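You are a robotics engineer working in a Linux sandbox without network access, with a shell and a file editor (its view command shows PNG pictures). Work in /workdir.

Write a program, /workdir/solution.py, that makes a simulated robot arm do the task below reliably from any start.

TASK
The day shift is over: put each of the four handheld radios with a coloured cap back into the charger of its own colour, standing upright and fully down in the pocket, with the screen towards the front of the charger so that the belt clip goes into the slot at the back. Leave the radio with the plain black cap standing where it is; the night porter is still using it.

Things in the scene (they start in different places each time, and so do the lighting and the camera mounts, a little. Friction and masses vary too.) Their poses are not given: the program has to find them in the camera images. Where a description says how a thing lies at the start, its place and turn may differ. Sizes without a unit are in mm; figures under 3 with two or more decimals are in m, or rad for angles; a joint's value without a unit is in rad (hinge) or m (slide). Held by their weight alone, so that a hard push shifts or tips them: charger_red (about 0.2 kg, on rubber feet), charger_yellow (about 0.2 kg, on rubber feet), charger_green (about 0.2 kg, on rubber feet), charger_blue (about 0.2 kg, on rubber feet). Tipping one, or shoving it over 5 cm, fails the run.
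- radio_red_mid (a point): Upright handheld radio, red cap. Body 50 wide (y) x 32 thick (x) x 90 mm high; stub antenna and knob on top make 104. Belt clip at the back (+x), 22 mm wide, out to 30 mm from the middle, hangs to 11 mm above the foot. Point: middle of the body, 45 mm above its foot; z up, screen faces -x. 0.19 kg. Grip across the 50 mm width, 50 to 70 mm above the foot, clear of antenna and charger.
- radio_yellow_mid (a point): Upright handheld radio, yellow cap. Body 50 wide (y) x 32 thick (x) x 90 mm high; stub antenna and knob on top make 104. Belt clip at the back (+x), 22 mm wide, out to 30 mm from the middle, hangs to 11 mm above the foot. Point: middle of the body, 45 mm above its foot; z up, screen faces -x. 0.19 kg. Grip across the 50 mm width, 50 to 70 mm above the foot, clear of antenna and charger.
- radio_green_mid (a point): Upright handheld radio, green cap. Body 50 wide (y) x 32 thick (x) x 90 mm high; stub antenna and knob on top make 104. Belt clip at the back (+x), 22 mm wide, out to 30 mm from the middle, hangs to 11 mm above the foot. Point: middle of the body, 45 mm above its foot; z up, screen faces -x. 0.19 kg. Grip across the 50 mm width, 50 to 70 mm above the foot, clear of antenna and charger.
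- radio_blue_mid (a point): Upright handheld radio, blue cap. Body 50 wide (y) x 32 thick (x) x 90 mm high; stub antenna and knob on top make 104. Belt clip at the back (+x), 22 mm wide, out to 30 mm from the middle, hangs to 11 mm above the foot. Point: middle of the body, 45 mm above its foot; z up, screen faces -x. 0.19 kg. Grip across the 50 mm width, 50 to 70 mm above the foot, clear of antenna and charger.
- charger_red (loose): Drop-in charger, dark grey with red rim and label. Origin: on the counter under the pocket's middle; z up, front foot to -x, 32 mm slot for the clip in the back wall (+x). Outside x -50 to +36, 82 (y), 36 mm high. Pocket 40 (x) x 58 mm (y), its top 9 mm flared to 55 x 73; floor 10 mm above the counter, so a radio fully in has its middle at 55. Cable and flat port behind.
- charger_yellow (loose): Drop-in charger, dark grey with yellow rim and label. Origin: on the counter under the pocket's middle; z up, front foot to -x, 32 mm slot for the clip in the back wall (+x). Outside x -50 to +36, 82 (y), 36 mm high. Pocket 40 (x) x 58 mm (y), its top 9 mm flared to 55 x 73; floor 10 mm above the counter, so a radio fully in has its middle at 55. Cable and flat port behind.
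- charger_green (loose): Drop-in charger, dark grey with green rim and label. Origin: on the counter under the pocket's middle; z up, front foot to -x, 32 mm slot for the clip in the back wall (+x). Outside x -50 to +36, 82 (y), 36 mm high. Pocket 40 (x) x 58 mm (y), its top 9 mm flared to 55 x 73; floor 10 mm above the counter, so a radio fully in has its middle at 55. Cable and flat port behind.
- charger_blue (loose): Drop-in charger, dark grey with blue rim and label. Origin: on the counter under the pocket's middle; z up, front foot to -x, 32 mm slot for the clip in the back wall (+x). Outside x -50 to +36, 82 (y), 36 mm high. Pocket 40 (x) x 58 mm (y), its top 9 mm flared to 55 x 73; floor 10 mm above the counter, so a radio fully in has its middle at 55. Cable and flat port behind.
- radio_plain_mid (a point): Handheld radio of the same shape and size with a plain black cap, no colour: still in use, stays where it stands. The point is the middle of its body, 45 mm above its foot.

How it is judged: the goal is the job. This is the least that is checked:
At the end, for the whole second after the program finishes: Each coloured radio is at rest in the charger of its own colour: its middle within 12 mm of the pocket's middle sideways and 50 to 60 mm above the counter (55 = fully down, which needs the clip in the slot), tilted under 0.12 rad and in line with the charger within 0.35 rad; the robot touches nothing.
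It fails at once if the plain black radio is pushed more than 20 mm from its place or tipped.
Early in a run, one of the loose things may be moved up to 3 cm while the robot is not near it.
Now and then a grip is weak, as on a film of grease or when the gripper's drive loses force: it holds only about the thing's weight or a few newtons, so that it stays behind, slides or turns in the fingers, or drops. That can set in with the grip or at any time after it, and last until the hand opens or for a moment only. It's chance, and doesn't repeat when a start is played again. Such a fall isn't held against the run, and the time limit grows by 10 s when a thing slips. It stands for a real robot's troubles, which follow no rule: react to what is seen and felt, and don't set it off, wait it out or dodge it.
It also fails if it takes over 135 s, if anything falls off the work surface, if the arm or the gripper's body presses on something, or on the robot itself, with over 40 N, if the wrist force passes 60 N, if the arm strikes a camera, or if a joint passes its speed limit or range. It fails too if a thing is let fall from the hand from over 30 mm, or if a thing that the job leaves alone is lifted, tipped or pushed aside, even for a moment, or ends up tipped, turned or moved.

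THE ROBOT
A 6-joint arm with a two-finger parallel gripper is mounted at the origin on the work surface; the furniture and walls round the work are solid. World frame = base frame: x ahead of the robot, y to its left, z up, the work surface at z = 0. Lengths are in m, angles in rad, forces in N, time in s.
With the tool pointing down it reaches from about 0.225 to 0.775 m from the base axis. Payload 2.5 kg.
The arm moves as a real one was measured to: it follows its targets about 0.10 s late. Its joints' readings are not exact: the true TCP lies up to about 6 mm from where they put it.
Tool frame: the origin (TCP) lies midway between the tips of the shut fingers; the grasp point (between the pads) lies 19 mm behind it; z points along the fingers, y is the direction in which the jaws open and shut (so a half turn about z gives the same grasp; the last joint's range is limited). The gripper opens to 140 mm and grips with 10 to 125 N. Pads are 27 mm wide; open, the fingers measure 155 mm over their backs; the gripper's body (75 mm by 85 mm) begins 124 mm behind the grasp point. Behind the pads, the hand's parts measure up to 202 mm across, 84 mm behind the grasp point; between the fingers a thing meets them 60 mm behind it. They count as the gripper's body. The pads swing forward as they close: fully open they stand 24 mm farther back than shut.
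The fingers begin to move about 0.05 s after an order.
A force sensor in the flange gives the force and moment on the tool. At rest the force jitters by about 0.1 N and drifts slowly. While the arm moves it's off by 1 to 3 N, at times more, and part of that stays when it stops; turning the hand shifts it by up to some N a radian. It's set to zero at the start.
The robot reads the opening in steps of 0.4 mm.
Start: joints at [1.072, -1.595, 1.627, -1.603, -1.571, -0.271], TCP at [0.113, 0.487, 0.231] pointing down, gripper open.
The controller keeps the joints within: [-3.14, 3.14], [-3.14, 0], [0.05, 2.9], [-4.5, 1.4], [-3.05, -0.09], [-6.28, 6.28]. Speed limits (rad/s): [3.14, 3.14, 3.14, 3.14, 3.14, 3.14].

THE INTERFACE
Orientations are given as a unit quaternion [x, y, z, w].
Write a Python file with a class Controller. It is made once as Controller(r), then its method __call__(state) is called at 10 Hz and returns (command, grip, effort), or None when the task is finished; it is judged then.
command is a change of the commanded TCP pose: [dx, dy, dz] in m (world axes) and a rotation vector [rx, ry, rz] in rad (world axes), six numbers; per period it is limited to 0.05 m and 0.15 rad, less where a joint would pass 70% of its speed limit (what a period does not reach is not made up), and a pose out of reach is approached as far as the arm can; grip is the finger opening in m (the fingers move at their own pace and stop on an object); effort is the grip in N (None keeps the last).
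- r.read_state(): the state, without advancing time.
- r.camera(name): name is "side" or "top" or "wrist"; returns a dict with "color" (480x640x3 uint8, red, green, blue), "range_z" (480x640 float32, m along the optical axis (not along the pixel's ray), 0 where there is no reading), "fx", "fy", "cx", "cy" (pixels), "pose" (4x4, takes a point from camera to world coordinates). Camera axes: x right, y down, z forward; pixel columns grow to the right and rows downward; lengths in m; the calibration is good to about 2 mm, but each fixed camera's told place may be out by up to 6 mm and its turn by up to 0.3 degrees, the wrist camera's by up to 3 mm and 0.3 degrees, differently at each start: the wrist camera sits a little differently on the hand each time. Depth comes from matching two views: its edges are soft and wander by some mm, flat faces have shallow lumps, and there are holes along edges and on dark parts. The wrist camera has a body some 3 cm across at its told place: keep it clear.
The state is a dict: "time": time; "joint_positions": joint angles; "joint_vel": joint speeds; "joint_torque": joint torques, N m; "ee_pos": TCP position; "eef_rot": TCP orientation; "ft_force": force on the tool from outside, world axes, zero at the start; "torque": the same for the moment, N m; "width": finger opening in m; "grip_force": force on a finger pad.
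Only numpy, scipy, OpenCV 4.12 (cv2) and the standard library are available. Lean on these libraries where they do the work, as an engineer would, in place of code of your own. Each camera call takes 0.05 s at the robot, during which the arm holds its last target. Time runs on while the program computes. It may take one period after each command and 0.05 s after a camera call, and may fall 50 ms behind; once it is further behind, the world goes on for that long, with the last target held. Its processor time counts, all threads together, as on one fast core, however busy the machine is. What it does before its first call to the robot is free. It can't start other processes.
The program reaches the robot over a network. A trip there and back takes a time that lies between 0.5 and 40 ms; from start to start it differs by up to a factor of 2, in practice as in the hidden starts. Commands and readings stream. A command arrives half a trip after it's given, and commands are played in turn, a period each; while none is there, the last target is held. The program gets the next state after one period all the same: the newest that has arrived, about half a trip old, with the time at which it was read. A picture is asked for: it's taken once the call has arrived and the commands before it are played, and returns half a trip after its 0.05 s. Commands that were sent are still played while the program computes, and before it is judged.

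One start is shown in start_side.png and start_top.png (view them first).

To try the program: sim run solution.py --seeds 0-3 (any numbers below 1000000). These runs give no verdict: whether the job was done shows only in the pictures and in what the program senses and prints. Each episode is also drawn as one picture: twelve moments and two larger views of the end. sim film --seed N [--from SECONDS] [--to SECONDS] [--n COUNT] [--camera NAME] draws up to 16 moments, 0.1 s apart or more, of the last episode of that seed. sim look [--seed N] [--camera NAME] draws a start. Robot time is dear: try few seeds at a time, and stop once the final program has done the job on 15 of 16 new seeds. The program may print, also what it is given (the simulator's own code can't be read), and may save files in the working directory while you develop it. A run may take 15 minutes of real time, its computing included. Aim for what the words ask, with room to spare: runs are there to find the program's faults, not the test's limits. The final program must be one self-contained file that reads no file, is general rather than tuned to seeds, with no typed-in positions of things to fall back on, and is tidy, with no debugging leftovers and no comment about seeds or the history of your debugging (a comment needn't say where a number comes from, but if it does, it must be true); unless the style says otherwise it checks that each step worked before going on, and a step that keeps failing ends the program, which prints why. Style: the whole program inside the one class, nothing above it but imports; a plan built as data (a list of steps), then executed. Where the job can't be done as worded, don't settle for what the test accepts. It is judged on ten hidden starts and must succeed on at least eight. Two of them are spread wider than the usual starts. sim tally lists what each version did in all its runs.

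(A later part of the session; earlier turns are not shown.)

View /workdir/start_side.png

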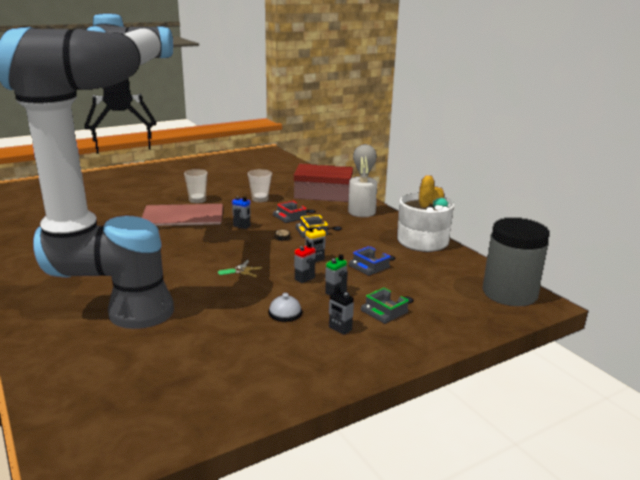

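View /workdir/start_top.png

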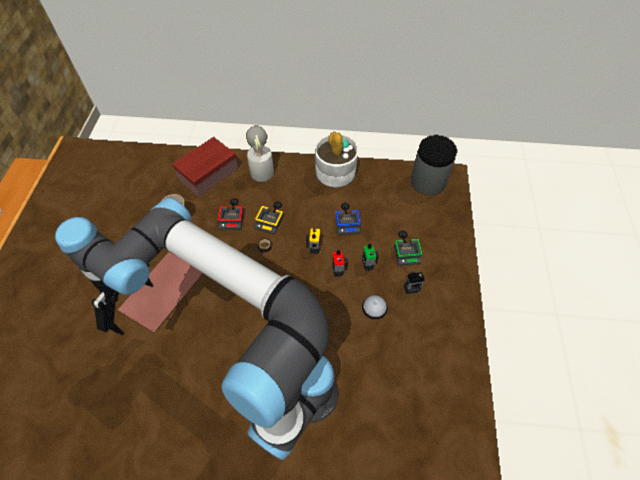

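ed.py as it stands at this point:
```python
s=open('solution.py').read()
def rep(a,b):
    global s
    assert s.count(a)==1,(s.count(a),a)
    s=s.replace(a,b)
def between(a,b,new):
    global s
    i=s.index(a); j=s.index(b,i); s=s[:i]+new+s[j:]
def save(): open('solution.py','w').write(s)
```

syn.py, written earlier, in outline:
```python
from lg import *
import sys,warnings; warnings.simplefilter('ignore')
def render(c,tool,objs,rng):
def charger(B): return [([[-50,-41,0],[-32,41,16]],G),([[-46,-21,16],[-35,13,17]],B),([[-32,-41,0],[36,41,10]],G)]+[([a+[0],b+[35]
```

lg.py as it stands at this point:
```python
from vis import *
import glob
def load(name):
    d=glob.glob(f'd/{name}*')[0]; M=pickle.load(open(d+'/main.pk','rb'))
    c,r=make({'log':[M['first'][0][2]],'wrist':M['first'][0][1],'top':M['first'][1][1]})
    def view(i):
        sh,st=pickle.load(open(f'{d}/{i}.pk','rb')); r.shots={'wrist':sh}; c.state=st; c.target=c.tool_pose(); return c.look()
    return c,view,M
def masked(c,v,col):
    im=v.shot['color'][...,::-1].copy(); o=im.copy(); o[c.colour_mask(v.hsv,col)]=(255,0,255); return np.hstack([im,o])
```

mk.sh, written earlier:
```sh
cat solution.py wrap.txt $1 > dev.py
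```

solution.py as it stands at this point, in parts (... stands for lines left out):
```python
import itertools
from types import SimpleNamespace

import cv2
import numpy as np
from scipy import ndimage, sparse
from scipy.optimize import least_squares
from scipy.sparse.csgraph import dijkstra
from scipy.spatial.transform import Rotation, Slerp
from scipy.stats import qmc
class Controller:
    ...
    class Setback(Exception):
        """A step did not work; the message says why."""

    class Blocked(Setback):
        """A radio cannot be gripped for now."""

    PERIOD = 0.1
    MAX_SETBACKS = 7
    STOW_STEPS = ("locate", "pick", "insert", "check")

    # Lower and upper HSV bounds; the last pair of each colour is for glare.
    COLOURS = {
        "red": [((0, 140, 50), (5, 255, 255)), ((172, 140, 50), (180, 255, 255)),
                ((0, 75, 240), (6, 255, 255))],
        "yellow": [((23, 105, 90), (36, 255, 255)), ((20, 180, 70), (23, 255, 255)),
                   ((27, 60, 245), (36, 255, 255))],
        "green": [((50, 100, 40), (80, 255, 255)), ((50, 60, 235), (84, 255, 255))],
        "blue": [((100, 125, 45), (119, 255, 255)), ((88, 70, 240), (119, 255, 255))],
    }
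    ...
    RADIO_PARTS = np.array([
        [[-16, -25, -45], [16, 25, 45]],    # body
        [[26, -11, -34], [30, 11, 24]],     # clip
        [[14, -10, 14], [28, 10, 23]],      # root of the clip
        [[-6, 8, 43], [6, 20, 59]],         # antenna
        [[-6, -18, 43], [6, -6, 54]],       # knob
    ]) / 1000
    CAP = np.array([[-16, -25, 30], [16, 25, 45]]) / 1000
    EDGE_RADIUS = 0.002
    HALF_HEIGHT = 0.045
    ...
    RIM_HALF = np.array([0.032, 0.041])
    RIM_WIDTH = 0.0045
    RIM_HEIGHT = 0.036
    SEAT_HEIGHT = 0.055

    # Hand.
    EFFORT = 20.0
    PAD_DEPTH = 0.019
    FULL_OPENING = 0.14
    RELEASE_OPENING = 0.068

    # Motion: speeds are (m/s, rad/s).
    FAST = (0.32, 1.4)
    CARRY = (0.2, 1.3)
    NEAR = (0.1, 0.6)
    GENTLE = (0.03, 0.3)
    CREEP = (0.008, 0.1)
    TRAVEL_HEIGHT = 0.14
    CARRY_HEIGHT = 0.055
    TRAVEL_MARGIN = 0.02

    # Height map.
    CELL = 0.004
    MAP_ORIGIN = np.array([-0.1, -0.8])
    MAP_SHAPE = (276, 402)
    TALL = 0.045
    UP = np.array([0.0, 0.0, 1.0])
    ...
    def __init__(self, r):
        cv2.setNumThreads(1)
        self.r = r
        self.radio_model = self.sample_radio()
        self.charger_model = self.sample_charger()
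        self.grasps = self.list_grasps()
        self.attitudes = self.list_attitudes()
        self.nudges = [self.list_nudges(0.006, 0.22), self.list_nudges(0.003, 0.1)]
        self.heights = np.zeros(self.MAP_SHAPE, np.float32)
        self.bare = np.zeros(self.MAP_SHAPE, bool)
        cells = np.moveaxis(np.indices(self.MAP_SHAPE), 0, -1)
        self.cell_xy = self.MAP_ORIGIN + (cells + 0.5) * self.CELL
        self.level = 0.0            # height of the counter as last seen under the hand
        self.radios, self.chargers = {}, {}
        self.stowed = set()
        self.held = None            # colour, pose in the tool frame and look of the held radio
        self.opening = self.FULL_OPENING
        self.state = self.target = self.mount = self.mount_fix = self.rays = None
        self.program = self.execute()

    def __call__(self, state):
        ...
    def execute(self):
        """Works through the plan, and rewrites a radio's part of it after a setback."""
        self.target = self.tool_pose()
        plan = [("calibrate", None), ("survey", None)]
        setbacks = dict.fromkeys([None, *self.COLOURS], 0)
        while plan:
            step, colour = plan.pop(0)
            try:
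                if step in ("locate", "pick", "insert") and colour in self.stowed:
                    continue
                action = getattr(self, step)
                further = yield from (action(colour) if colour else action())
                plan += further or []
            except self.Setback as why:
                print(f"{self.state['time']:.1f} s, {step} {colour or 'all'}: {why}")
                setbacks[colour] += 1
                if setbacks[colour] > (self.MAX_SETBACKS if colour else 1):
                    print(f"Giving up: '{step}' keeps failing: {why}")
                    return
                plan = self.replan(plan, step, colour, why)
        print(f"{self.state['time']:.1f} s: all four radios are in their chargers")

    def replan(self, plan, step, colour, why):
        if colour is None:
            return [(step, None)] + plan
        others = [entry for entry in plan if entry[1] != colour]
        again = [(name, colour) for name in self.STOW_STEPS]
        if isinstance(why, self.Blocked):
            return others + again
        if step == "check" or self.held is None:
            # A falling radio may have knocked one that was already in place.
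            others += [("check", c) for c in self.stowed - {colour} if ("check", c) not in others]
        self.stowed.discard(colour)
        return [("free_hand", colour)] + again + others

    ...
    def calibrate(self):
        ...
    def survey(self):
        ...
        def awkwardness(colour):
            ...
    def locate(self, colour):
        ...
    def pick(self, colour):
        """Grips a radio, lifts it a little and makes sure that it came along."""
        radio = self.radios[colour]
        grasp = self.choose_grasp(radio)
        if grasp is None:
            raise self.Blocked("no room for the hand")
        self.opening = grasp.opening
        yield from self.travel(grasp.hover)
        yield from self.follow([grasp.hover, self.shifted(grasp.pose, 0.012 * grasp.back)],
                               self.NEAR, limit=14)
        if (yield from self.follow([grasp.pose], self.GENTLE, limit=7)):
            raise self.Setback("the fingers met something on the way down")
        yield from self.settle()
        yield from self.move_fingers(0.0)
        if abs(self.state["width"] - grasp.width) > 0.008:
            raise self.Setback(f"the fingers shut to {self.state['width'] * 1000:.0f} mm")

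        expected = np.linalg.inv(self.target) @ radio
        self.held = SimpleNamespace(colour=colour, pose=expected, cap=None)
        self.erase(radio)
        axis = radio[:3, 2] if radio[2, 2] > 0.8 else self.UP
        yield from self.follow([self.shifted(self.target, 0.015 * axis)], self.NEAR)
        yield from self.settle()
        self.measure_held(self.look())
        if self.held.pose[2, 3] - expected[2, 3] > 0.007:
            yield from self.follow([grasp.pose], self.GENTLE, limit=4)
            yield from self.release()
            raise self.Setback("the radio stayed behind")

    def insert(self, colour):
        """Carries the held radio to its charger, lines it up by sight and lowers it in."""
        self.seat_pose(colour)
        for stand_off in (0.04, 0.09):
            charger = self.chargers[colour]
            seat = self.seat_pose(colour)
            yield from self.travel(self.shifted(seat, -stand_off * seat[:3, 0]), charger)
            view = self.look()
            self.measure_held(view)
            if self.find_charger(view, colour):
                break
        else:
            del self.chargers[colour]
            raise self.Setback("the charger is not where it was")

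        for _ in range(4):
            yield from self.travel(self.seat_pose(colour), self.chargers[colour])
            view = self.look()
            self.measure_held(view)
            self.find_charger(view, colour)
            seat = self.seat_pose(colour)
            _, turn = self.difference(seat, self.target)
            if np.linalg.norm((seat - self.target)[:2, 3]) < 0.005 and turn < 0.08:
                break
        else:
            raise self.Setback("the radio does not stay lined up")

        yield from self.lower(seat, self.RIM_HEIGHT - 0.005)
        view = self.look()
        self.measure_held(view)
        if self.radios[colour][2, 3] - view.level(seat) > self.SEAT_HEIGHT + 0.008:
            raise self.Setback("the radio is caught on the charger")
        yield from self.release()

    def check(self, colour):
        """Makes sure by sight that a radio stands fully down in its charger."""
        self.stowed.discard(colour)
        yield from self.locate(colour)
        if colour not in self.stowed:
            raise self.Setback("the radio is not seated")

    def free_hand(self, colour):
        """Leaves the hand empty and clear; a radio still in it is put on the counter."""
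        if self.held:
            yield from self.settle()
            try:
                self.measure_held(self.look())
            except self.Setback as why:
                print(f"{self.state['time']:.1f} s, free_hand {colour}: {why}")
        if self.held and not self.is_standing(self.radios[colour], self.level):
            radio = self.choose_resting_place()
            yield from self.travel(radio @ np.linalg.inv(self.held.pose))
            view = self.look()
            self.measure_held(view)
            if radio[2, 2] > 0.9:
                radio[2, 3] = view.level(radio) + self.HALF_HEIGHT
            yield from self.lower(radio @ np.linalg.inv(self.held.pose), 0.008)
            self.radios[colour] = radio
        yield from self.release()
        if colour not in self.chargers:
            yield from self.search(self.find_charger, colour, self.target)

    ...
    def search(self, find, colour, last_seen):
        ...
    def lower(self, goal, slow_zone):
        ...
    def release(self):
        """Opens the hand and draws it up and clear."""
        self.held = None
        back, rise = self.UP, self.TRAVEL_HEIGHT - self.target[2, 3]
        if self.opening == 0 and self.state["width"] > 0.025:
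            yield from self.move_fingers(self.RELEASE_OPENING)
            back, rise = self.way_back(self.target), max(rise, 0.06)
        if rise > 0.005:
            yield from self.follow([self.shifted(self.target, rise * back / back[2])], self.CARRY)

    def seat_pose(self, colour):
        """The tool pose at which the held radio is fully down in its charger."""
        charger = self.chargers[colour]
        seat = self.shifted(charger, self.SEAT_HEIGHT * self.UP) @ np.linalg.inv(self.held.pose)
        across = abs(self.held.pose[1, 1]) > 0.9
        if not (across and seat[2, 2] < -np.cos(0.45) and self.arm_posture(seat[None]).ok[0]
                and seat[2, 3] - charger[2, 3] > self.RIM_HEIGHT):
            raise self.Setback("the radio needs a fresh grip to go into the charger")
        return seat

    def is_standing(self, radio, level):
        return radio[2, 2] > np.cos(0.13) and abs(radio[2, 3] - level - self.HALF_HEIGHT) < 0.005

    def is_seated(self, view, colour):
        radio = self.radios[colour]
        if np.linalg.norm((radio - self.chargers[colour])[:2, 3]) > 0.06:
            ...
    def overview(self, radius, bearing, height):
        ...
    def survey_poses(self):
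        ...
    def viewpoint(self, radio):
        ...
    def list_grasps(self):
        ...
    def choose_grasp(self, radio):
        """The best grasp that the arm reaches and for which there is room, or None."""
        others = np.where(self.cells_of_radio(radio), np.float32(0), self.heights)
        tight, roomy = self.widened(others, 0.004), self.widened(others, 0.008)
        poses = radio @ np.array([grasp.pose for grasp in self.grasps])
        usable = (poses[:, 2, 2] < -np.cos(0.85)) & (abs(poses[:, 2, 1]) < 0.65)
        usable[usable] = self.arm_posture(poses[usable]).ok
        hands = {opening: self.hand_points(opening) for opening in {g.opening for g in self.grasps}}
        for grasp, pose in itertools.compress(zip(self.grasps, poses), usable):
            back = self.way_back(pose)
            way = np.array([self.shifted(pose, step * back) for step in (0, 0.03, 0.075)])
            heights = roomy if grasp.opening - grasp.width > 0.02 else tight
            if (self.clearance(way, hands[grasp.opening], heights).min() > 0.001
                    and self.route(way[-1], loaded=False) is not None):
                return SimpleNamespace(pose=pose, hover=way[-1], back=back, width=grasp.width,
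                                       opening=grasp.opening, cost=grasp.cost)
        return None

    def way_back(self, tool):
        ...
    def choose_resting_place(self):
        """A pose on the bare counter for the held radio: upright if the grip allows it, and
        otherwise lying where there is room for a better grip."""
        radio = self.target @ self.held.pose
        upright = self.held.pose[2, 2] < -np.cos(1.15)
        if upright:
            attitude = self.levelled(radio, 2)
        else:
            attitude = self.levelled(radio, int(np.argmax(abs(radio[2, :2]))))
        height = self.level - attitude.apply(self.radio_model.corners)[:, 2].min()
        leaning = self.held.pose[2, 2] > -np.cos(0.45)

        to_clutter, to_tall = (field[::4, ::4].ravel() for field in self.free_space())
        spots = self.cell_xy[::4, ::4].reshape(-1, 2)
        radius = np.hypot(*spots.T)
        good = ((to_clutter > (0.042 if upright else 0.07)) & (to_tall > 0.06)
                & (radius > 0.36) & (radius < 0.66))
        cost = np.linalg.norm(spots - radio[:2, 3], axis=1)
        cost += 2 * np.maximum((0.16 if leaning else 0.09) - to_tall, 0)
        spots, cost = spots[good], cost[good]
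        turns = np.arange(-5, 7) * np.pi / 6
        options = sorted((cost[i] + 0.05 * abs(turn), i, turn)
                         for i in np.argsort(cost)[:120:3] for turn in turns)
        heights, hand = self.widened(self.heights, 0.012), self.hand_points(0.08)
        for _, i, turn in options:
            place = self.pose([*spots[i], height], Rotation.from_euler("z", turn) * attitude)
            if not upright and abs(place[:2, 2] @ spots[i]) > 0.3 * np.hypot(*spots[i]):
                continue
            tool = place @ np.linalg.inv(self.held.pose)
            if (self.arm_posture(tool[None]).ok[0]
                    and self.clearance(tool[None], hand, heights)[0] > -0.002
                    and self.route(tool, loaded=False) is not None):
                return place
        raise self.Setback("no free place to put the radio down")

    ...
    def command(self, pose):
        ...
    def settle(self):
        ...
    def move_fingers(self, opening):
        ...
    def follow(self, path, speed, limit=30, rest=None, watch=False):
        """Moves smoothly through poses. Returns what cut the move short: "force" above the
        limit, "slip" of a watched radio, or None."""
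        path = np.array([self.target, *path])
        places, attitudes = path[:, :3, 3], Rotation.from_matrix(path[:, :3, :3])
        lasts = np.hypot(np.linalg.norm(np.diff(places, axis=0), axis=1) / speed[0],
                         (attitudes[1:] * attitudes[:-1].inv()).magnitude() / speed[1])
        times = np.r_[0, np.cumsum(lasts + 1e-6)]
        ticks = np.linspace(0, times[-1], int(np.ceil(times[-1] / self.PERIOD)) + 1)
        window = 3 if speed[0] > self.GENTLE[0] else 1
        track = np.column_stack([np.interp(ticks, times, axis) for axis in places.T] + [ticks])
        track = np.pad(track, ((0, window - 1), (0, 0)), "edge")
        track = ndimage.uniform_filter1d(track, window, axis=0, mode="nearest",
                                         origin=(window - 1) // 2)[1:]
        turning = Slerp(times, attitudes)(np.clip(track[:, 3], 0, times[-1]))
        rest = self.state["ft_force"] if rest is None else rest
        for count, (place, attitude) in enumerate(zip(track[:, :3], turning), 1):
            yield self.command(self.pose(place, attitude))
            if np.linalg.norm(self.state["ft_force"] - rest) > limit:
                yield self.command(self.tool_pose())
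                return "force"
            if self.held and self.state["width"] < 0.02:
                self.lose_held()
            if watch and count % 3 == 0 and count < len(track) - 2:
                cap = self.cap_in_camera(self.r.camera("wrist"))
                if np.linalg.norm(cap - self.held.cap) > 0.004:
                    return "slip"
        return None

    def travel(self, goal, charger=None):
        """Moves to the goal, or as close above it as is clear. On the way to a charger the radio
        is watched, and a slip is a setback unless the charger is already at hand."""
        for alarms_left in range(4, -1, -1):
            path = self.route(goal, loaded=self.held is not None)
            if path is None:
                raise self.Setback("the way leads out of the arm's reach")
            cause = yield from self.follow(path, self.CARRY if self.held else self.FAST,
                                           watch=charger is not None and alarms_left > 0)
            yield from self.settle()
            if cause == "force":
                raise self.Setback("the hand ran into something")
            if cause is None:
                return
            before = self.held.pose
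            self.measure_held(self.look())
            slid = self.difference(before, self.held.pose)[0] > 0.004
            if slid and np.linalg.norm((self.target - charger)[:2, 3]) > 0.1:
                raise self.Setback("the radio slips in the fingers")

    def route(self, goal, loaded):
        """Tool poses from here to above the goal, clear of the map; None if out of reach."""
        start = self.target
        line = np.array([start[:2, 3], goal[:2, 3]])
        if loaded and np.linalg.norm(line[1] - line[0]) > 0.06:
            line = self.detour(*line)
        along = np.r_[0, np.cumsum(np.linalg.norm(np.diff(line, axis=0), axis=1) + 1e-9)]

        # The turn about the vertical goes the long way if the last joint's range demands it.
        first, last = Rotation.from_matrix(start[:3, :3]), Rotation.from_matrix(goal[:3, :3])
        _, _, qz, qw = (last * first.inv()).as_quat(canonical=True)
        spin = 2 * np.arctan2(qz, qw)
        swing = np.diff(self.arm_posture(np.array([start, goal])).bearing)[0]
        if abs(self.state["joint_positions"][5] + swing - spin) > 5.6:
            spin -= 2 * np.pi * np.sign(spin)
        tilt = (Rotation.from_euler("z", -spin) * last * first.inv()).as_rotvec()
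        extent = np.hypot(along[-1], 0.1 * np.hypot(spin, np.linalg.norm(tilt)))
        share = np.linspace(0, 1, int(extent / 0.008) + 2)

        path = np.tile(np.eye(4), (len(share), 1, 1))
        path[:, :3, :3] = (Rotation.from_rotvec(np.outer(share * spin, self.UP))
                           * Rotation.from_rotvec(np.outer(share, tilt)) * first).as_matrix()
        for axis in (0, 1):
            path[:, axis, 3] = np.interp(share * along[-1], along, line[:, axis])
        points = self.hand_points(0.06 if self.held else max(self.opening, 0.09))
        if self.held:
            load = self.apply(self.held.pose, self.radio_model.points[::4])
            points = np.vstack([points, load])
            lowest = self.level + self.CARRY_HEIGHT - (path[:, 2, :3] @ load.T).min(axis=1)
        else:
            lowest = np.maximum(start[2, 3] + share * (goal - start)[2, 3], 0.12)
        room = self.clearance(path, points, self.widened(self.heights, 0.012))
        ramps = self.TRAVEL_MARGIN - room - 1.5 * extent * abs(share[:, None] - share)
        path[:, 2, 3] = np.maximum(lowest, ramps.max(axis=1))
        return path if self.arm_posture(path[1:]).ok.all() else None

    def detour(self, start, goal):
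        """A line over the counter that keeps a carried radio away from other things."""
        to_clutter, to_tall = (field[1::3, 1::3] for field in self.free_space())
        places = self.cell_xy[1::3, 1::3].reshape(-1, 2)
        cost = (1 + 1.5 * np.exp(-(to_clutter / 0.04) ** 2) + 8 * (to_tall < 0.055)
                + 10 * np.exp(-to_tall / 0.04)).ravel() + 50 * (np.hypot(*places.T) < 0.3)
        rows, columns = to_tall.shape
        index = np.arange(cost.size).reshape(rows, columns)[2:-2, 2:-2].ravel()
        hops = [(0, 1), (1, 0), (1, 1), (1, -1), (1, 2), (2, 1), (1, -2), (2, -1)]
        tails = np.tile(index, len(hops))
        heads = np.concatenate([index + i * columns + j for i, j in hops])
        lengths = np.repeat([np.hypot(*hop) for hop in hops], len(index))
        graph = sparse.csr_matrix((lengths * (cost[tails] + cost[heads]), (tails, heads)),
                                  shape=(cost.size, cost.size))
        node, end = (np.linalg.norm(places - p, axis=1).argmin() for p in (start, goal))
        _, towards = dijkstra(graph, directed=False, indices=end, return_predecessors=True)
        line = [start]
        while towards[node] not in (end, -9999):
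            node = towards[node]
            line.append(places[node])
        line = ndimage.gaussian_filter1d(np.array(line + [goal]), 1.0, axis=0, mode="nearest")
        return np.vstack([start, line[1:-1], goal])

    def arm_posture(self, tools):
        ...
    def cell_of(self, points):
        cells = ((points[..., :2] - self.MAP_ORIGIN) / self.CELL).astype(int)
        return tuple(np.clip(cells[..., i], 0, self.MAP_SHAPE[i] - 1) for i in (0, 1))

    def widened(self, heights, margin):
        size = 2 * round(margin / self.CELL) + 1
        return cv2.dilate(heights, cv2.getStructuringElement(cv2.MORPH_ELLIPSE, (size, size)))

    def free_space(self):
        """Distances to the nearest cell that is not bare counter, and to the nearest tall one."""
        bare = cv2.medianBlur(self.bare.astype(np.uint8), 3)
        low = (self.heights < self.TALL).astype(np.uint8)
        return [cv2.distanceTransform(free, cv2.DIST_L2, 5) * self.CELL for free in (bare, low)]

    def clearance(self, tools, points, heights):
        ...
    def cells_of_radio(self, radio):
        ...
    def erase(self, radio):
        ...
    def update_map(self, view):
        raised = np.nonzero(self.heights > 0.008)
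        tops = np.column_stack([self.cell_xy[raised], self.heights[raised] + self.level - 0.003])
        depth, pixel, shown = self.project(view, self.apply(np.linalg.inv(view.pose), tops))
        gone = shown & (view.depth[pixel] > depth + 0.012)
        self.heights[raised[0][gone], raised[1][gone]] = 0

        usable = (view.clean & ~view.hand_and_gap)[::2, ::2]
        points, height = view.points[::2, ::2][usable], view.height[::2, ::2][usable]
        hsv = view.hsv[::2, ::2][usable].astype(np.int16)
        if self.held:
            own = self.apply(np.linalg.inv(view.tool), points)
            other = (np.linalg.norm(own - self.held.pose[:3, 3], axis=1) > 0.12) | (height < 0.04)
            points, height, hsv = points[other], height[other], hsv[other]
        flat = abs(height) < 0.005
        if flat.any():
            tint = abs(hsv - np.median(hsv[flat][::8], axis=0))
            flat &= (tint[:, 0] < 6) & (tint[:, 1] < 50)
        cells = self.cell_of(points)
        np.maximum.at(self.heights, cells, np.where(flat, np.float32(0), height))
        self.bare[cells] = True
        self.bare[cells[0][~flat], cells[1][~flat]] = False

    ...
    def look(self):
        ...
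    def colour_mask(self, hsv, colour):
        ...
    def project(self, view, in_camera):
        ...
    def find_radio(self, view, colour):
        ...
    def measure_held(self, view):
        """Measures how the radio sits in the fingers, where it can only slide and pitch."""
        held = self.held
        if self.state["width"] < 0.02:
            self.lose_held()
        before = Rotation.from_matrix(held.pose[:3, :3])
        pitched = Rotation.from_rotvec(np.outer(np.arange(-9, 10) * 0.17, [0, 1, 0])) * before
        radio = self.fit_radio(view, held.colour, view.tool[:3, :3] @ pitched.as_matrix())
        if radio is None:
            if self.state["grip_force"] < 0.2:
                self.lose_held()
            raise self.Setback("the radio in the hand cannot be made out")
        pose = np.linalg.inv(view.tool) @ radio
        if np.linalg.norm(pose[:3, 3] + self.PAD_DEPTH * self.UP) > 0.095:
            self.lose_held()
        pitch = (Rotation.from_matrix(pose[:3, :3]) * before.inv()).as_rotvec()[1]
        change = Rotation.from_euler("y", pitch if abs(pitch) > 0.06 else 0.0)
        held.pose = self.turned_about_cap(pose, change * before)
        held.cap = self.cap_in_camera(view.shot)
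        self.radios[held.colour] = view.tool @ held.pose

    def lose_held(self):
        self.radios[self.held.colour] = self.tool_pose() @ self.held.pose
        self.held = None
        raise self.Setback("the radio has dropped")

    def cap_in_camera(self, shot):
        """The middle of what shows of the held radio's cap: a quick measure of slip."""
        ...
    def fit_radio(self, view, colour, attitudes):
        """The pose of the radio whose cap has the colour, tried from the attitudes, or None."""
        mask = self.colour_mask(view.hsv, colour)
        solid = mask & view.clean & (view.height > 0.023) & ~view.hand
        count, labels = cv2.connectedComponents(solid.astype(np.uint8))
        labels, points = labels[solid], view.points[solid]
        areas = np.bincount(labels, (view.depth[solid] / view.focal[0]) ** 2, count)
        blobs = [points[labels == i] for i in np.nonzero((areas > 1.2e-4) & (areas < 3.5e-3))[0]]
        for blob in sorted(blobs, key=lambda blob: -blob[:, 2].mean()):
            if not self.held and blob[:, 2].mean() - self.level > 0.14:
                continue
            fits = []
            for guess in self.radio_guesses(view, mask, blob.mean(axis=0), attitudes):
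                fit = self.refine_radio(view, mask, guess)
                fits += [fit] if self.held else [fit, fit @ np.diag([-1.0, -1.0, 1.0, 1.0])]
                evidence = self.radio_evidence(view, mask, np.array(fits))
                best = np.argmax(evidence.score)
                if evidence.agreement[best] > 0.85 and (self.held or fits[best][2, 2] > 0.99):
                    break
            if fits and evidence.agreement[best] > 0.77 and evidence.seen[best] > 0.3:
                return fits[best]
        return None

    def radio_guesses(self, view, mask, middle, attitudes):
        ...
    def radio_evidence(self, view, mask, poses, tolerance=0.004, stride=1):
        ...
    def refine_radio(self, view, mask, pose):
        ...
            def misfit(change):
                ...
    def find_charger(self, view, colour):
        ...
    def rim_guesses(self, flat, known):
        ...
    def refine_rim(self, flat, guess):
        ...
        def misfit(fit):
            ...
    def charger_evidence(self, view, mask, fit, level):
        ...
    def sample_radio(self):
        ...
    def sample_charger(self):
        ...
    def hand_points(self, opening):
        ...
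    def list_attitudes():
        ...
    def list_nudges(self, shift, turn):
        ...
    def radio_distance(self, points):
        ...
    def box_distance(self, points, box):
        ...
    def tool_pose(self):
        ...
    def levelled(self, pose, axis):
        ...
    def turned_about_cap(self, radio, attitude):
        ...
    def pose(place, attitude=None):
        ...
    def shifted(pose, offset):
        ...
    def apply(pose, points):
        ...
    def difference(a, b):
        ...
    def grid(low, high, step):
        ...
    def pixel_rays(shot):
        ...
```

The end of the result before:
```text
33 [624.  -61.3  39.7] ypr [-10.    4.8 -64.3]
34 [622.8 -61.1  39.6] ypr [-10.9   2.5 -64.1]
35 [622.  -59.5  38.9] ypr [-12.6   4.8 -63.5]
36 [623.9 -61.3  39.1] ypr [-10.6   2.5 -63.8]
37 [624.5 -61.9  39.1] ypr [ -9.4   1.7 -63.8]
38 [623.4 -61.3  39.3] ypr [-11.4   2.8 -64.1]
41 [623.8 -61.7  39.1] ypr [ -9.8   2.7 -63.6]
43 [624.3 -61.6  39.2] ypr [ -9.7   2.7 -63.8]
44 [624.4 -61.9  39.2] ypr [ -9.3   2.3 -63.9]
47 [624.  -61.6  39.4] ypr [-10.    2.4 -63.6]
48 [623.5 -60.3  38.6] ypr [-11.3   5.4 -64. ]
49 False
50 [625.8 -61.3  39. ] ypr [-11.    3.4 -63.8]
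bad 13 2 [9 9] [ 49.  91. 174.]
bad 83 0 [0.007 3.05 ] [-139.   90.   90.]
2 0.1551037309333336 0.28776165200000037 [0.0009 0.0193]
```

```bash
cd /workdir; python3 - <<'E'
from ed import rep,between,save
rep("    RELEASE_OPENING = 0.068\n","    RELEASE_OPENING = 0.068\n    SQUEEZE = 0.006             # so little that the fingers do not snap onto a radio that slips out\n")
rep("    CARRY_HEIGHT = 0.055\n","    CARRY_HEIGHT = 0.068        # of the radio's foot; the fingertips then clear a dropped radio\n")
rep("""        self.bare = np.zeros(self.MAP_SHAPE, bool)
""","""        self.bare = np.zeros(self.MAP_SHAPE, bool)
        self.seen_at = np.zeros(self.MAP_SHAPE, np.float32)
""")
between("        if step == \"check\" or self.held is None:","        self.stowed.discard(colour)\n        return [(\"free",'''        if step != "pick" and self.held is None:
            # A falling radio may have knocked a neighbour that was already in place.
            others += [("check", c) for c in sorted(self.stowed - {colour})
                       if np.linalg.norm((self.radios[c] - self.target)[:2, 3]) < 0.2
                       and ("check", c) not in others]
''')
between("        yield from self.follow([grasp.hover,","    def insert(",'''        almost = self.shifted(grasp.pose, 0.012 * grasp.back)
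        if ((yield from self.follow([grasp.hover, almost], self.NEAR, limit=14))
                or (yield from self.follow([grasp.pose], self.GENTLE, limit=7))):
            raise self.Setback("the fingers met something on the way down")
        yield from self.settle()
        yield from self.move_fingers(0.02)
        width = self.state["width"]
        if not 0.028 < width < grasp.width + 0.008:
            raise self.Setback(f"the fingers shut to {width * 1000:.0f} mm")
        self.opening = width - self.SQUEEZE

        expected = np.linalg.inv(self.target) @ radio
        self.held = SimpleNamespace(colour=colour, pose=expected, cap=None)
        self.erase(radio)
        axis = radio[:3, 2] if radio[2, 2] > 0.8 else self.UP
        yield from self.follow([self.shifted(self.target, 0.015 * axis)], self.NEAR)
        yield from self.settle()
        self.measure_held(self.look())
        if self.held.pose[2, 3] - expected[2, 3] > 0.007:
            yield from self.follow([grasp.pose], self.GENTLE, limit=4)
            yield from self.release()
            raise self.Setback("the radio stayed behind")
        if not self.fits_charger():
            return [("free_hand", colour), ("locate", colour), ("pick", colour)]

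''')
rep("""                further = yield from (action(colour) if colour else action())
                plan += further or []
""","""                further = yield from (action(colour) if colour else action())
                plan = (further or []) + plan
""")
rep('''        """Grips a radio, lifts it a little and makes sure that it came along."""
''','''        """Grips a radio, lifts it a little and makes sure that it came along. If this grip does
        not suit the charger, returns the steps that stand the radio up and grip it anew."""
        self.grips[colour] += 1
        if self.grips[colour] > self.MAX_GRIPS:
            raise self.Setback("no grip suits the charger")
''')
rep("    MAX_SETBACKS = 7\n","    MAX_SETBACKS = 7\n    MAX_GRIPS = 10\n")
rep("        self.stowed = set()\n","        self.stowed = set()\n        self.grips = dict.fromkeys(self.COLOURS, 0)\n")
rep("""        self.seat_pose(colour)
        for stand_off""","""        for stand_off""")
between("        if self.held:\n            yield from self.settle()\n            try:","        yield from self.release()\n        if colour not in",'''        if self.held:
            yield from self.settle()
            self.glimpse_held(self.look())
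        if self.held and not self.is_standing(self.radios[colour], self.level):
            radio = self.choose_resting_place()
            yield from self.travel(radio @ np.linalg.inv(self.held.pose))
            self.glimpse_held(self.look())
            if self.held:
                goal = radio @ np.linalg.inv(self.held.pose)
                yield from self.lower(goal, 0.012)
                self.radios[colour] = self.target @ self.held.pose
                if self.target[2, 3] > goal[2, 3] + 0.02:
                    self.glimpse_held(self.look())
                    raise self.Setback("the radio met something on the way down")
''')
rep("""        if self.opening == 0 and self.state["width"] > 0.025:
""","""        if self.state["width"] > self.opening + 0.001:
""")
between("        across = abs(self.held.pose","    def is_standing",'''        if not (self.fits_charger() and self.arm_posture(seat[None]).ok[0]):
            raise self.Setback("the radio has moved too far in the fingers")
        return seat

    def fits_charger(self):
        """Whether the radio is held across its width, from above and clear of the rim."""
        tool = np.linalg.inv(self.held.pose)
        tips = self.SEAT_HEIGHT + tool[2, 3] - 0.0135 * abs(tool[2, 0])
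        return (abs(tool[1, 1]) > 0.9 and tool[2, 2] < -np.cos(0.4)
                and self.RIM_HEIGHT - 0.001 < tips < self.SEAT_HEIGHT + 0.028)

''')
rep("""            if self.held and self.state["width"] < 0.02:
                self.lose_held()
""","""            if self.held and self.fingers_empty():
                self.lose_held()
""")
rep("""        if self.state["width"] < 0.02:
            self.lose_held()
""","""        if self.fingers_empty():
            self.lose_held()
""")
rep("""            if self.state["grip_force"] < 0.2:
                self.lose_held()
""","")
rep("""    def lose_held(self):
""",'''    def glimpse_held(self, view):
        """As measure_held, for when a radio that is gone or hard to see changes no plan."""
        with contextlib.suppress(self.Setback):
            self.measure_held(view)

    def fingers_empty(self):
        return self.state["width"] < self.opening + self.SQUEEZE / 3

    def lose_held(self):
''')
rep("import itertools\n","import contextlib\nimport itertools\n")
between("            slid = self.difference","    def route(",'''            slid = self.difference(before, self.held.pose)[0] > 0.004
            at_hand = np.linalg.norm((self.target - charger)[:2, 3]) < 0.1
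            if slid and not (at_hand and self.fits_charger()):
                raise self.Setback("the radio slips in the fingers")

''')
between("        line = np.array([start[:2, 3], goal[:2, 3]])","        along = np.r_",'''        obstacles = self.obstacles()
        line = np.linspace(start[:2, 3], goal[:2, 3], 20)
        radius = np.hypot(*line.T)
        line *= np.maximum(min(radius[0], radius[-1], 0.33) / radius, 1)[:, None]
        if loaded and np.linalg.norm(line[-1] - line[0]) > 0.06:
            line = self.detour(line[0], line[-1], obstacles)
''')
rep("room = self.clearance(path, points, self.widened(self.heights, 0.012))","room = self.clearance(path, points, self.widened(obstacles, 0.012))")
rep("def detour(self, start, goal):","def detour(self, start, goal, obstacles):")
rep("(field[1::3, 1::3] for field in self.free_space())","(field[1::3, 1::3] for field in self.free_space(obstacles))")
rep("(field[::4, ::4].ravel() for field in self.free_space())","(field[::4, ::4].ravel() for field in self.free_space(self.heights))")
rep('''    def free_space(self):
''','''    def obstacles(self):
        """The height map, with room for what has not just been seen to have been moved."""
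        stale = self.widened(self.seen_at, 0.012) < self.state["time"] - 5.0
        return np.maximum(self.heights, self.widened(self.heights * stale, 0.028))

    def free_space(self, heights):
''')
rep("low = (self.heights < self.TALL)","low = (heights < self.TALL)")
rep("        self.bare[cells] = True\n","        self.seen_at[cells] = self.state[\"time\"]\n        self.bare[cells] = True\n")
rep("""        labels, points = labels[solid], view.points[solid]
        areas = np.bincount(labels, (view.depth[solid] / view.focal[0]) ** 2, count)
""","""        cut_off = np.r_[labels[[0, -1]].ravel(), labels[:, [0, -1]].ravel()]
        labels, points = labels[solid], view.points[solid]
        areas = np.bincount(labels, (view.depth[solid] / view.focal[0]) ** 2, count)
        areas[cut_off] = 0
""")
rep("""            if fits and evidence.agreement[best] > 0.77 and evidence.seen[best] > 0.3:
                return fits[best]
""","""            if fits and evidence.agreement[best] > 0.77 and evidence.seen[best] > 0.3:
                off_cap = self.box_distance(self.apply(np.linalg.inv(fits[best]), blob), self.CAP)
                if np.mean(off_cap < 0.005) > 0.5:
                    return fits[best]
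""")
save()
E
cat > cov.py <<'E'
from syn import *
rng=np.random.default_rng(1)
c,view,M=load('r15537')
for i in (0,1,2,3,34,35,36): v=view(i)
c.find_radio(v,'blue'); t=time.process_time(); g=c.choose_grasp(c.radios['blue']); print(g and (g.cost,fmt(g.pose)),time.process_time()-t)
for name in ('r15261','r15275','r15268','r15284'):
    c,view,M=load(name)
    for i in range(4):
        v=view(i)
        for col in c.COLOURS: c.find_charger(v,col)
    H0=c.heights.copy(); res=[]; tt=[]
    c.target=c.overview(.5,0,.14)
    while len(res)<40:
        ch=list(c.chargers.values())[rng.integers(4)]
        A=R.from_euler('ZYZ',[rng.uniform(0,360),90,rng.integers(4)*90],degrees=True)
        T=c.pose(np.r_[ch[:2,3]+[rng.uniform(-.25,.02),rng.uniform(-.12,.12)],c.level-A.apply(c.radio_model.corners)[:,2].min()],A)
        p=c.apply(T,c.radio_model.points)
        if H0[c.cell_of(p)].max()>.012: continue
        c.heights=H0.copy(); np.maximum.at(c.heights,c.cell_of(p),p[:,2]-c.level); c.held=None; c.opening=.09; c.target=c.viewpoint(T)
        t=time.process_time(); g=c.choose_grasp(T)
        if g is None: res.append('NOGRASP'); tt.append(time.process_time()-t); continue
        c.erase(T); c.target=c.shifted(g.pose,[0,0,.015]); c.held=NS(pose=np.linalg.inv(g.pose)@T,colour='blue')
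        try: pl=c.choose_resting_place(); k='up' if pl[2,2]>.9 else 'lay'
        except c.Setback: k='NOPLACE'
        tt.append(time.process_time()-t)
        if k!='NOPLACE' and c.route(pl@np.linalg.inv(c.held.pose),True) is None: k='NOROUTE'
        res.append(k)
    print(name,{k:res.count(k) for k in set(res)},np.mean(tt),np.max(tt))
E
export OMP_NUM_THREADS=1 OPENBLAS_NUM_THREADS=1; python3 cov.py
```

```text
(5.84, '[631.1 -61.2  38.7] ypr [  80.2   18.8 -177.4]') 0.021186271000000145
r15261 {'up': 32, 'NOROUTE': 1, 'lay': 6, 'NOGRASP': 1} 0.03130591422500001 0.058539499999999745
r15275 {'lay': 3, 'up': 34, 'NOGRASP': 3} 0.03310819737500008 0.10635587199999996
r15268 {'lay': 8, 'up': 29, 'NOGRASP': 3} 0.030313912274999955 0.07644094399999979
r15284 {'lay': 6, 'up': 34} 0.03082191387499982 0.06942705900000057
```

```bash
cd /workdir; python3 - <<'E'
from ed import rep,between,save
rep("""            path = self.route(goal, loaded=self.held is not None)
            if path is None:
""","""            path = self.route(goal, direct=False) if self.held else None
            path = self.route(goal) if path is None else path
            if path is None:
""")
rep("def route(self, goal, loaded):","def route(self, goal, direct=True):")
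rep("if loaded and np","if not direct and np")
rep("self.route(way[-1], loaded=False)","self.route(way[-1])")
rep("self.route(tool, loaded=False)","self.route(tool)")
save()
E
sh mk.sh drop.txt; sim run dev.py --seeds 8-10
```

```text
seed 8: ran (85.2 s, 1.5 s of it while the program computed)
  peaks (forces smoothed over 0.04 s; joint_speed as a share of its limit): {'wrist_N': 6.88, 'joint_speed': 0.57}
  printed:
    28.9 s, insert green: the radio slips in the fingers
    58.7 s, insert blue: the radio in the hand cannot be made out
    59.0 s, free_hand blue: the radio has dropped
    62.8 s, pick blue: no room for the hand
    81.3 s, pick blue: no room for the hand
    81.9 s, pick blue: no room for the hand
    82.5 s, pick blue: no room for the hand
    83.1 s, pick blue: no room for the hand
    83.7 s, pick blue: no room for the hand
    Giving up: 'pick' keeps failing: no room for the hand
    log r16033_1754
     18.74     SEATED red [-1.8 -1.7 54.8] ypr [-3.7  0.9  0.3]
     51.92     SEATED green [-1.4  0.3 54.8] ypr [0.6 0.7 0. ]
     78.57     SEATED yellow [-0.9  0.2 54.9] ypr [-0.7  0.1  0.1]
     79.93     SEATED red [-1.3 -1.6 54.8] ypr [-4.9  0.7  0.3]
seed 9: ran (112.69 s, 0.88 s of it while the program computed)
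  peaks (forces smoothed over 0.04 s; joint_speed as a share of its limit): {'wrist_N': 14.58, 'joint_speed': 0.54}
  printed:
    30.2 s, insert green: the radio is caught on the charger
    52.6 s, insert yellow: the radio has dropped
    97.6 s, insert red: the radio in the hand cannot be made out
    111.3 s: all four radios are in their chargers
    log r16059_1758
     19.24     SEATED blue [ 2.4  0.1 56.3] ypr [2.3 0.5 0.5]
     43.87     SEATED green [-0.1 -0.4 56.3] ypr [-0.1  0.5  0.4]
     87.97     SEATED yellow [ 0.2 -1.2 56.2] ypr [-3.4  0.8  0.1]
    111.26     SEATED red [-0.4 -1.1 56.3] ypr [-2.1  1.2  0.2]
seed 10: ran (128.05 s, 1.16 s of it while the program computed)
  peaks (forces smoothed over 0.04 s; joint_speed as a share of its limit): {'wrist_N': 24.16, 'joint_speed': 0.68}
  printed:
    13.8 s, insert blue: the radio has dropped
    45.0 s, insert yellow: the radio in the hand cannot be made out
    75.9 s, insert red: the radio has dropped
    126.6 s: all four radios are in their chargers
    log r16055_1757
     15.84     NOT SEATED blue [19.9 -2.4 50.6] ypr [ 1.  70.1  0.5]
     35.15     SEATED blue [-0.7  1.2 55.9] ypr [1.4 0.6 1.5]
     68.09     SEATED yellow [ 0.   1.5 55.8] ypr [-1.4  0.7  0.6]
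    111.68     SEATED red [-0.2  1.4 55.9] ypr [0.6 0.5 1. ]
    124.94     SEATED green [-0.1  1.9 55.8] ypr [0.2 0.8 0.8]
    126.61     SEATED blue [-0.9  1.1 55.8] ypr [1.8 0.4 1.4]
seed 8 drawn, picture: /workdir/pics/film_15_8.png
seed 9 drawn, picture: /workdir/pics/film_15_9.png
seed 10 drawn, picture: /workdir/pics/film_15_10.png
3 run
```

```bash
cd /workdir; sed -n '/ 5[5-9].* insert blue/,$p' d/r16033*/ev.txt | cut -c1-130| head -32; echo =====; sed -n '/insert yellow/,/SEATED yellow/p' d/r16059*/ev.txt | cut -c1-130 | grep -v held| head -70; echo ====;  sed -n '/insert red/,/SEATED red/p' d/r16055*/ev.txt | cut -c1-130 | grep -v held| head -70
python3 -c "
from lg import *
import re
d=glob.glob('d/r16033*')[0]; L=[int(m.group(2)) for m in re.finditer(r'([\d.]+) +look (\d+)',open(d+'/ev.txt').read()) if 58<float(m.group(1))<63]
c,view,M=load('r16033'); o=[view(i).shot['color'][...,::-1] for i in (L[0],L[-1])]
H=M['H']; o.append(cv2.resize(cv2.applyColorMap(np.clip(H/.12*255,0,255).astype('u1'),cv2.COLORMAP_TURBO)[::-1,::-1][40:160,160:320],(640,480),interpolation=0))
cv2.imwrite('m.png',np.hstack(o))"
```

View /workdir/m.png

```text
 57.36 insert blue
 58.34 INJECT
 58.44     cap moved [-0.901 -1.56   8.761]
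 58.71   look 28 level -1.4 tool [475.5 -75.6 105.6] ypr [-89.   0. 180.] F [ 5.871 11.63  -0.273] grip 0.0
 58.71 SETBACK insert blue the radio in the hand cannot be made out
 58.71 free_hand blue
 58.87   look 29 level -1.4 tool [475.5 -75.6 105.6] ypr [-88.9  -0.  180. ] F [ 6.046 11.86  -0.285] grip 0.0
 59.03 SETBACK free_hand blue the radio has dropped
 59.03 free_hand blue
 59.03 release
 59.43 locate blue
 59.93   look 30 level -1.4 tool [475.2 -46.  140. ] ypr [ -88.9   -0.  -180. ] F [ 6.137 11.235  0.065] grip 0.0
 59.93 search blue
 61.60   look 31 level -1.0 tool [426.4 -68.1 260. ] ypr [ -9.1  -5.7 180. ] F [-1.733  8.935 -0.858] grip 0.0
 61.60     radio blue [ 416.1 -164.3   27. ] ypr [-37.8  45.1  89.2] [230.879   0.816   0.941]
 62.78   look 32 level -1.2 tool [ 360.3 -142.2  140.1] ypr [ -21.5    0.  -180. ] F [-0.834  9.492  0.06 ] grip 0.0
 62.78     radio blue [ 416.  -162.5   26.5] ypr [-38.1  44.8  89.2] [218.35    0.797   0.918]
 62.78 pick blue
 62.78     grasp None
 62.78 SETBACK pick blue no room for the hand
 62.78 locate yellow
 65.26   look 33 level -1.5 tool [403.9 398.7 139.9] ypr [  40.8    0.  -180. ] F [-2.348  2.899  0.028] grip 0.0
 65.26     radio yellow [428.  418.2  42.6] ypr [40.9  0.   0. ] [75.662  0.914  0.914]
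 65.26 pick yellow
 65.26     grasp (0.0, 0.07400000000000001, '[ 0.  0. -6.] ypr [  0.   0. 180.]')
 68.53   look 34 level -1.8 tool [428.  418.2  51.5] ypr [  40.9    0.  -180. ] F [-2.305  3.067 -1.9  ] grip 20.2
 68.53     held [ 0.2 -0.1 -5.9] ypr [ -0.   0. 180.]
 68.53 insert yellow
 74.17   look 35 level -1.6 tool [ 514.  -229.4  105.2] ypr [   5.6    0.  -180. ] F [-2.236  7.448 -1.777] grip 20.1
 74.17     held [ 0.2 -0.1 -6. ] ypr [ -0.   0. 180.]
 74.17     charger yellow [ 550.9 -225.8   -1.8] ypr [5.2 0.  0. ]
 74.84   look 36 level -1.7 tool [ 550.5 -225.8  105.2] ypr [   5.3    0.  -180. ] F [-2.556  7.241 -1.369] grip 20.1
=====
 49.50 insert yellow
 51.89   look 26 level -6.3 tool [632.6 142.8  99.9] ypr [-15.2   0.  180. ] F [-4.978 -2.205 -2.411] grip 20.1
 51.89     charger yellow [665.4 131.   -6.5] ypr [-15.6   0.    0. ]
 52.06 INJECT
 52.56   look 27 level -6.4 tool [664.8 130.5  99.2] ypr [-15.6  -0.  180. ] F [-4.855 -2.245 -0.54 ] grip 0.0
 52.56 SETBACK insert yellow the radio has dropped
 52.56 free_hand yellow
 52.56 release
 53.12 locate yellow
 53.62   look 28 level -6.7 tool [636.6 139.1 140.2] ypr [ -15.6   -0.  -180. ] F [-4.494 -2.62  -0.491] grip 0.0
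 53.62 search yellow
 54.79   look 29 level -8.2 tool [608.3 119.8 260. ] ypr [ 11.1  -5.7 180. ] F [-2.885 -2.895 -0.881] grip 0.0
 54.79     radio yellow [742.  103.3  21.2] ypr [-96.7  89.5 -54.2] [220.458   0.8     0.978]
 55.86   look 30 level -6.8 tool [682.4  95.  139.8] ypr [   7.9    0.  -180. ] F [-3.59 -2.82 -0.1 ] grip 0.0
 55.86     radio yellow [741.4 102.8  23.1] ypr [-123.7   89.4  -79.2] [213.546   0.792   0.968]
 55.86 pick yellow
 55.86     grasp (9.0, 0.07400000000000001, '[18.4 -0.  -2.9] ypr [ -0. -75. 180.]')
 60.29   look 31 level -4.6 tool [739.2 104.7  19.6] ypr [-44.7  14.9 179.4] F [-5.764 -2.01  -2.062] grip 20.0
 60.29 free_hand yellow
 60.46   look 32 level -4.6 tool [739.2 104.7  19.6] ypr [-44.7  14.9 179.4] F [-6.004 -1.754 -2.093] grip 20.0
 62.33   look 33 level -4.9 tool [540.6  67.7  72.5] ypr [-74.5  15.  180. ] F [-6.249  0.156 -2.197] grip 20.1
 62.33 lower
 64.09 release
 65.29 locate yellow
 66.89   look 34 level -6.5 tool [482.5  58.8 140. ] ypr [  6.9  -0.  180. ] F [-2.935 -2.837 -0.592] grip 0.0
 66.89     radio yellow [542.7  65.   23.5] ypr [-119.6   89.4  -44.5] [217.496   0.799   0.977]
 66.89 pick yellow
 66.89     grasp (3.18, 0.07400000000000001, '[ 9.2  0.  -7.2] ypr [  0. -45. 180.]')
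 71.57   look 35 level -2.2 tool [540.8  71.8  29.1] ypr [-75.5  44.6 179.4] F [-6.623 -0.359 -2.438] grip 21.0
 71.57 free_hand yellow
 71.73   look 36 level -2.2 tool [540.8  71.8  29.1] ypr [-75.5  44.6 179.4] F [-6.756 -0.249 -2.466] grip 21.0
 73.90   look 37 level -7.3 tool [503.   24.2 104. ] ypr [-45.5 -45.  180. ] F [-6.251 -0.789 -2.707] grip 21.1
 73.90 lower
 76.17 release
 77.27 locate yellow
 78.37   look 38 level -6.5 tool [473.   55.3 140. ] ypr [-45.5  -0.  180. ] F [-5.733 -1.61  -0.749] grip 0.0
 78.37     radio yellow [493.4  36.5  39.1] ypr [-43.2   0.    0. ] [75.48   0.914  0.914]
 78.37 pick yellow
 78.37     grasp (0.0, 0.07400000000000001, '[-0.  0. -6.] ypr [  0.   0. 180.]')
 81.63   look 39 level -5.4 tool [493.3  36.6  48. ] ypr [-43.2   0.  180. ] F [-6.1   -1.611 -2.661] grip 20.2
 81.63 insert yellow
 83.67   look 40 level -6.3 tool [626.5 140.8  99.8] ypr [-15.6   0.  180. ] F [-4.459 -2.543 -1.783] grip 20.3
 83.67     charger yellow [665.9 130.9  -6.5] ypr [-15.6   0.    0. ]
 84.43   look 41 level -6.3 tool [665.7 130.7  99. ] ypr [-15.6   0.  180. ] F [-5.004 -2.394 -2.313] grip 20.2
 84.43     charger yellow [665.9 129.8  -6.3] ypr [-15.5   0.    0. ]
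 84.43 lower
 86.40   look 42 level -5.7 tool [666.  129.3  43.2] ypr [ -15.5   -0.1 -180. ] F [-4.373 -2.626  1.355] grip 20.5
 86.40 release
 87.47 check yellow
 87.47 locate yellow
 87.97   look 43 level -6.8 tool [637.4 137.8 140.2] ypr [ -15.5   -0.  -180. ] F [-4.604 -2.549 -0.143] grip 0.0
 87.97     radio yellow [665.4 129.8  49.3] ypr [-18.9   0.8   0.1] [60.653  0.826  0.835]
 87.97     charger yellow [665.5 131.   -6.9] ypr [-15.5   0.    0. ]
 87.97     SEATED yellow [ 0.2 -1.2 56.2] ypr [-3.4  0.8  0.1]
====
 73.22 insert red
 75.24   look 36 level -6.9 tool [ 589.  -230.9   99.2] ypr [  -5.9   -0.2 -179.7] F [ 2.388  2.481 -1.914] grip 20.2
 75.24     charger red [ 622.8 -234.7   -7.1] ypr [-6.  0.  0.]
 75.41 INJECT
 75.91   look 37 level -7.0 tool [ 623.1 -234.7   98.9] ypr [  -5.8   -0.2 -179.7] F [2.127 1.956 0.072] grip 0.0
 75.91 SETBACK insert red the radio has dropped
 75.91 free_hand red
 75.91 release
 76.47 locate red
 76.97   look 38 level -7.2 tool [ 593.1 -231.5  140. ] ypr [  -5.6   -0.2 -179.7] F [ 2.777  1.272 -0.503] grip 0.0
 76.97     radio red [ 694.3 -247.3   22.1] ypr [48.  89.4 81.3] [228.82    0.804   0.991]
 77.96   look 39 level -7.3 tool [ 637.9 -227.1  139.8] ypr [ -19.4   -0.2 -179.7] F [2.68  1.395 0.134] grip 0.0
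 77.96     radio red [ 694.6 -247.9   22.2] ypr [ 73.6  89.4 106.2] [218.206   0.8     0.978]
 77.96 pick red
 77.96     grasp (9.8, 0.063, '[18.4  0.  -2.9] ypr [180.  75. 180.]')
 83.78   look 40 level -6.5 tool [ 692.3 -246.    18.5] ypr [147.7 -15.4 179.6] F [ 0.74  -3.076 -2.934] grip 20.3
 83.78 free_hand red
 83.95   look 41 level -6.5 tool [ 692.3 -246.    18.5] ypr [147.7 -15.4 179.6] F [ 0.812 -2.912 -3.163] grip 20.3
 85.92   look 42 level -6.7 tool [ 641.5 -117.7   71.1] ypr [  87.6  -15.2 -179.7] F [ 0.21  -0.344 -2.342] grip 20.4
 85.92 lower
 87.78 release
 88.98 locate red
 90.78   look 43 level -7.1 tool [ 579.6 -114.3  139.8] ypr [ -10.9   -0.2 -179.7] F [2.938 1.889 0.123] grip 0.0
 90.78     radio red [ 640.  -120.3   22.4] ypr [175.6  89.3 -92.9] [223.799   0.81    0.991]
 90.78 pick red
 90.78     grasp (3.0, 0.07400000000000001, '[ 13.4   0.  -11.4] ypr [  0. -45. 180.]')
 95.37   look 44 level -2.0 tool [ 640.2 -108.8   23.6] ypr [-91.9  44.8 179.5] F [ 5.117  0.769 -2.102] grip 22.8
 95.37 free_hand red
 95.53   look 45 level -2.1 tool [ 640.1 -108.8   23.6] ypr [-91.9  44.8 179.5] F [ 5.079  0.712 -2.185] grip 22.8
 97.70   look 46 level -8.9 tool [ 582.6 -142.5   99.7] ypr [ -61.8  -45.1 -180. ] F [ 5.768 -0.724 -1.806] grip 22.8
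 97.70     cap moved [0.059 1.665 0.385]
 97.70 lower
 99.87 release
100.97 locate red
102.07   look 47 level -7.1 tool [560.1 -99.5 139.8] ypr [ -62.    -0.2 -179.7] F [4.487 0.01  0.155] grip 0.0
102.07     radio red [ 573.6 -121.3   37.9] ypr [-60.   0.   0.] [80.308  0.935  0.946]
102.07 pick red
102.07     grasp (0.0, 0.07400000000000001, '[-0. -0. -6.] ypr [  0.   0. 180.]')
105.33   look 48 level -6.5 tool [ 573.6 -121.2   46.6] ypr [ -59.8   -0.2 -179.7] F [ 4.512  0.727 -2.263] grip 21.7
105.33 insert red
107.29   look 49 level -6.9 tool [ 582.4 -230.3   98.9] ypr [  -5.8   -0.2 -179.7] F [ 2.295  1.936 -2.474] grip 21.7
107.29     charger red [ 623.2 -235.    -7.1] ypr [-5.7  0.   0. ]
108.05   look 50 level -7.0 tool [ 622.5 -234.8   98.5] ypr [  -5.5   -0.2 -179.7] F [ 1.881  1.892 -2.213] grip 21.7
108.05     charger red [ 623.4 -235.6   -7. ] ypr [-5.7  0.   0. ]
108.05 lower
110.12   look 51 level -6.6 tool [ 622.8 -234.8   42.1] ypr [  -5.3   -0.4 -179.4] F [2.525 1.316 1.209] grip 22.0
110.12 release
111.18 check red
111.18 locate red
111.68   look 52 level -7.2 tool [ 593.7 -232.1  140. ] ypr [  -5.1   -0.2 -179.7] F [ 2.652  1.591 -0.173] grip 0.0
111.68     radio red [ 622.6 -233.1   48.5] ypr [-5.4  0.5  1. ] [77.717  0.925  0.925]
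111.68     charger red [ 622.6 -234.6   -7.4] ypr [-6.  0.  0.]
111.68     SEATED red [-0.2  1.4 55.9] ypr [0.6 0.5 1. ]
```

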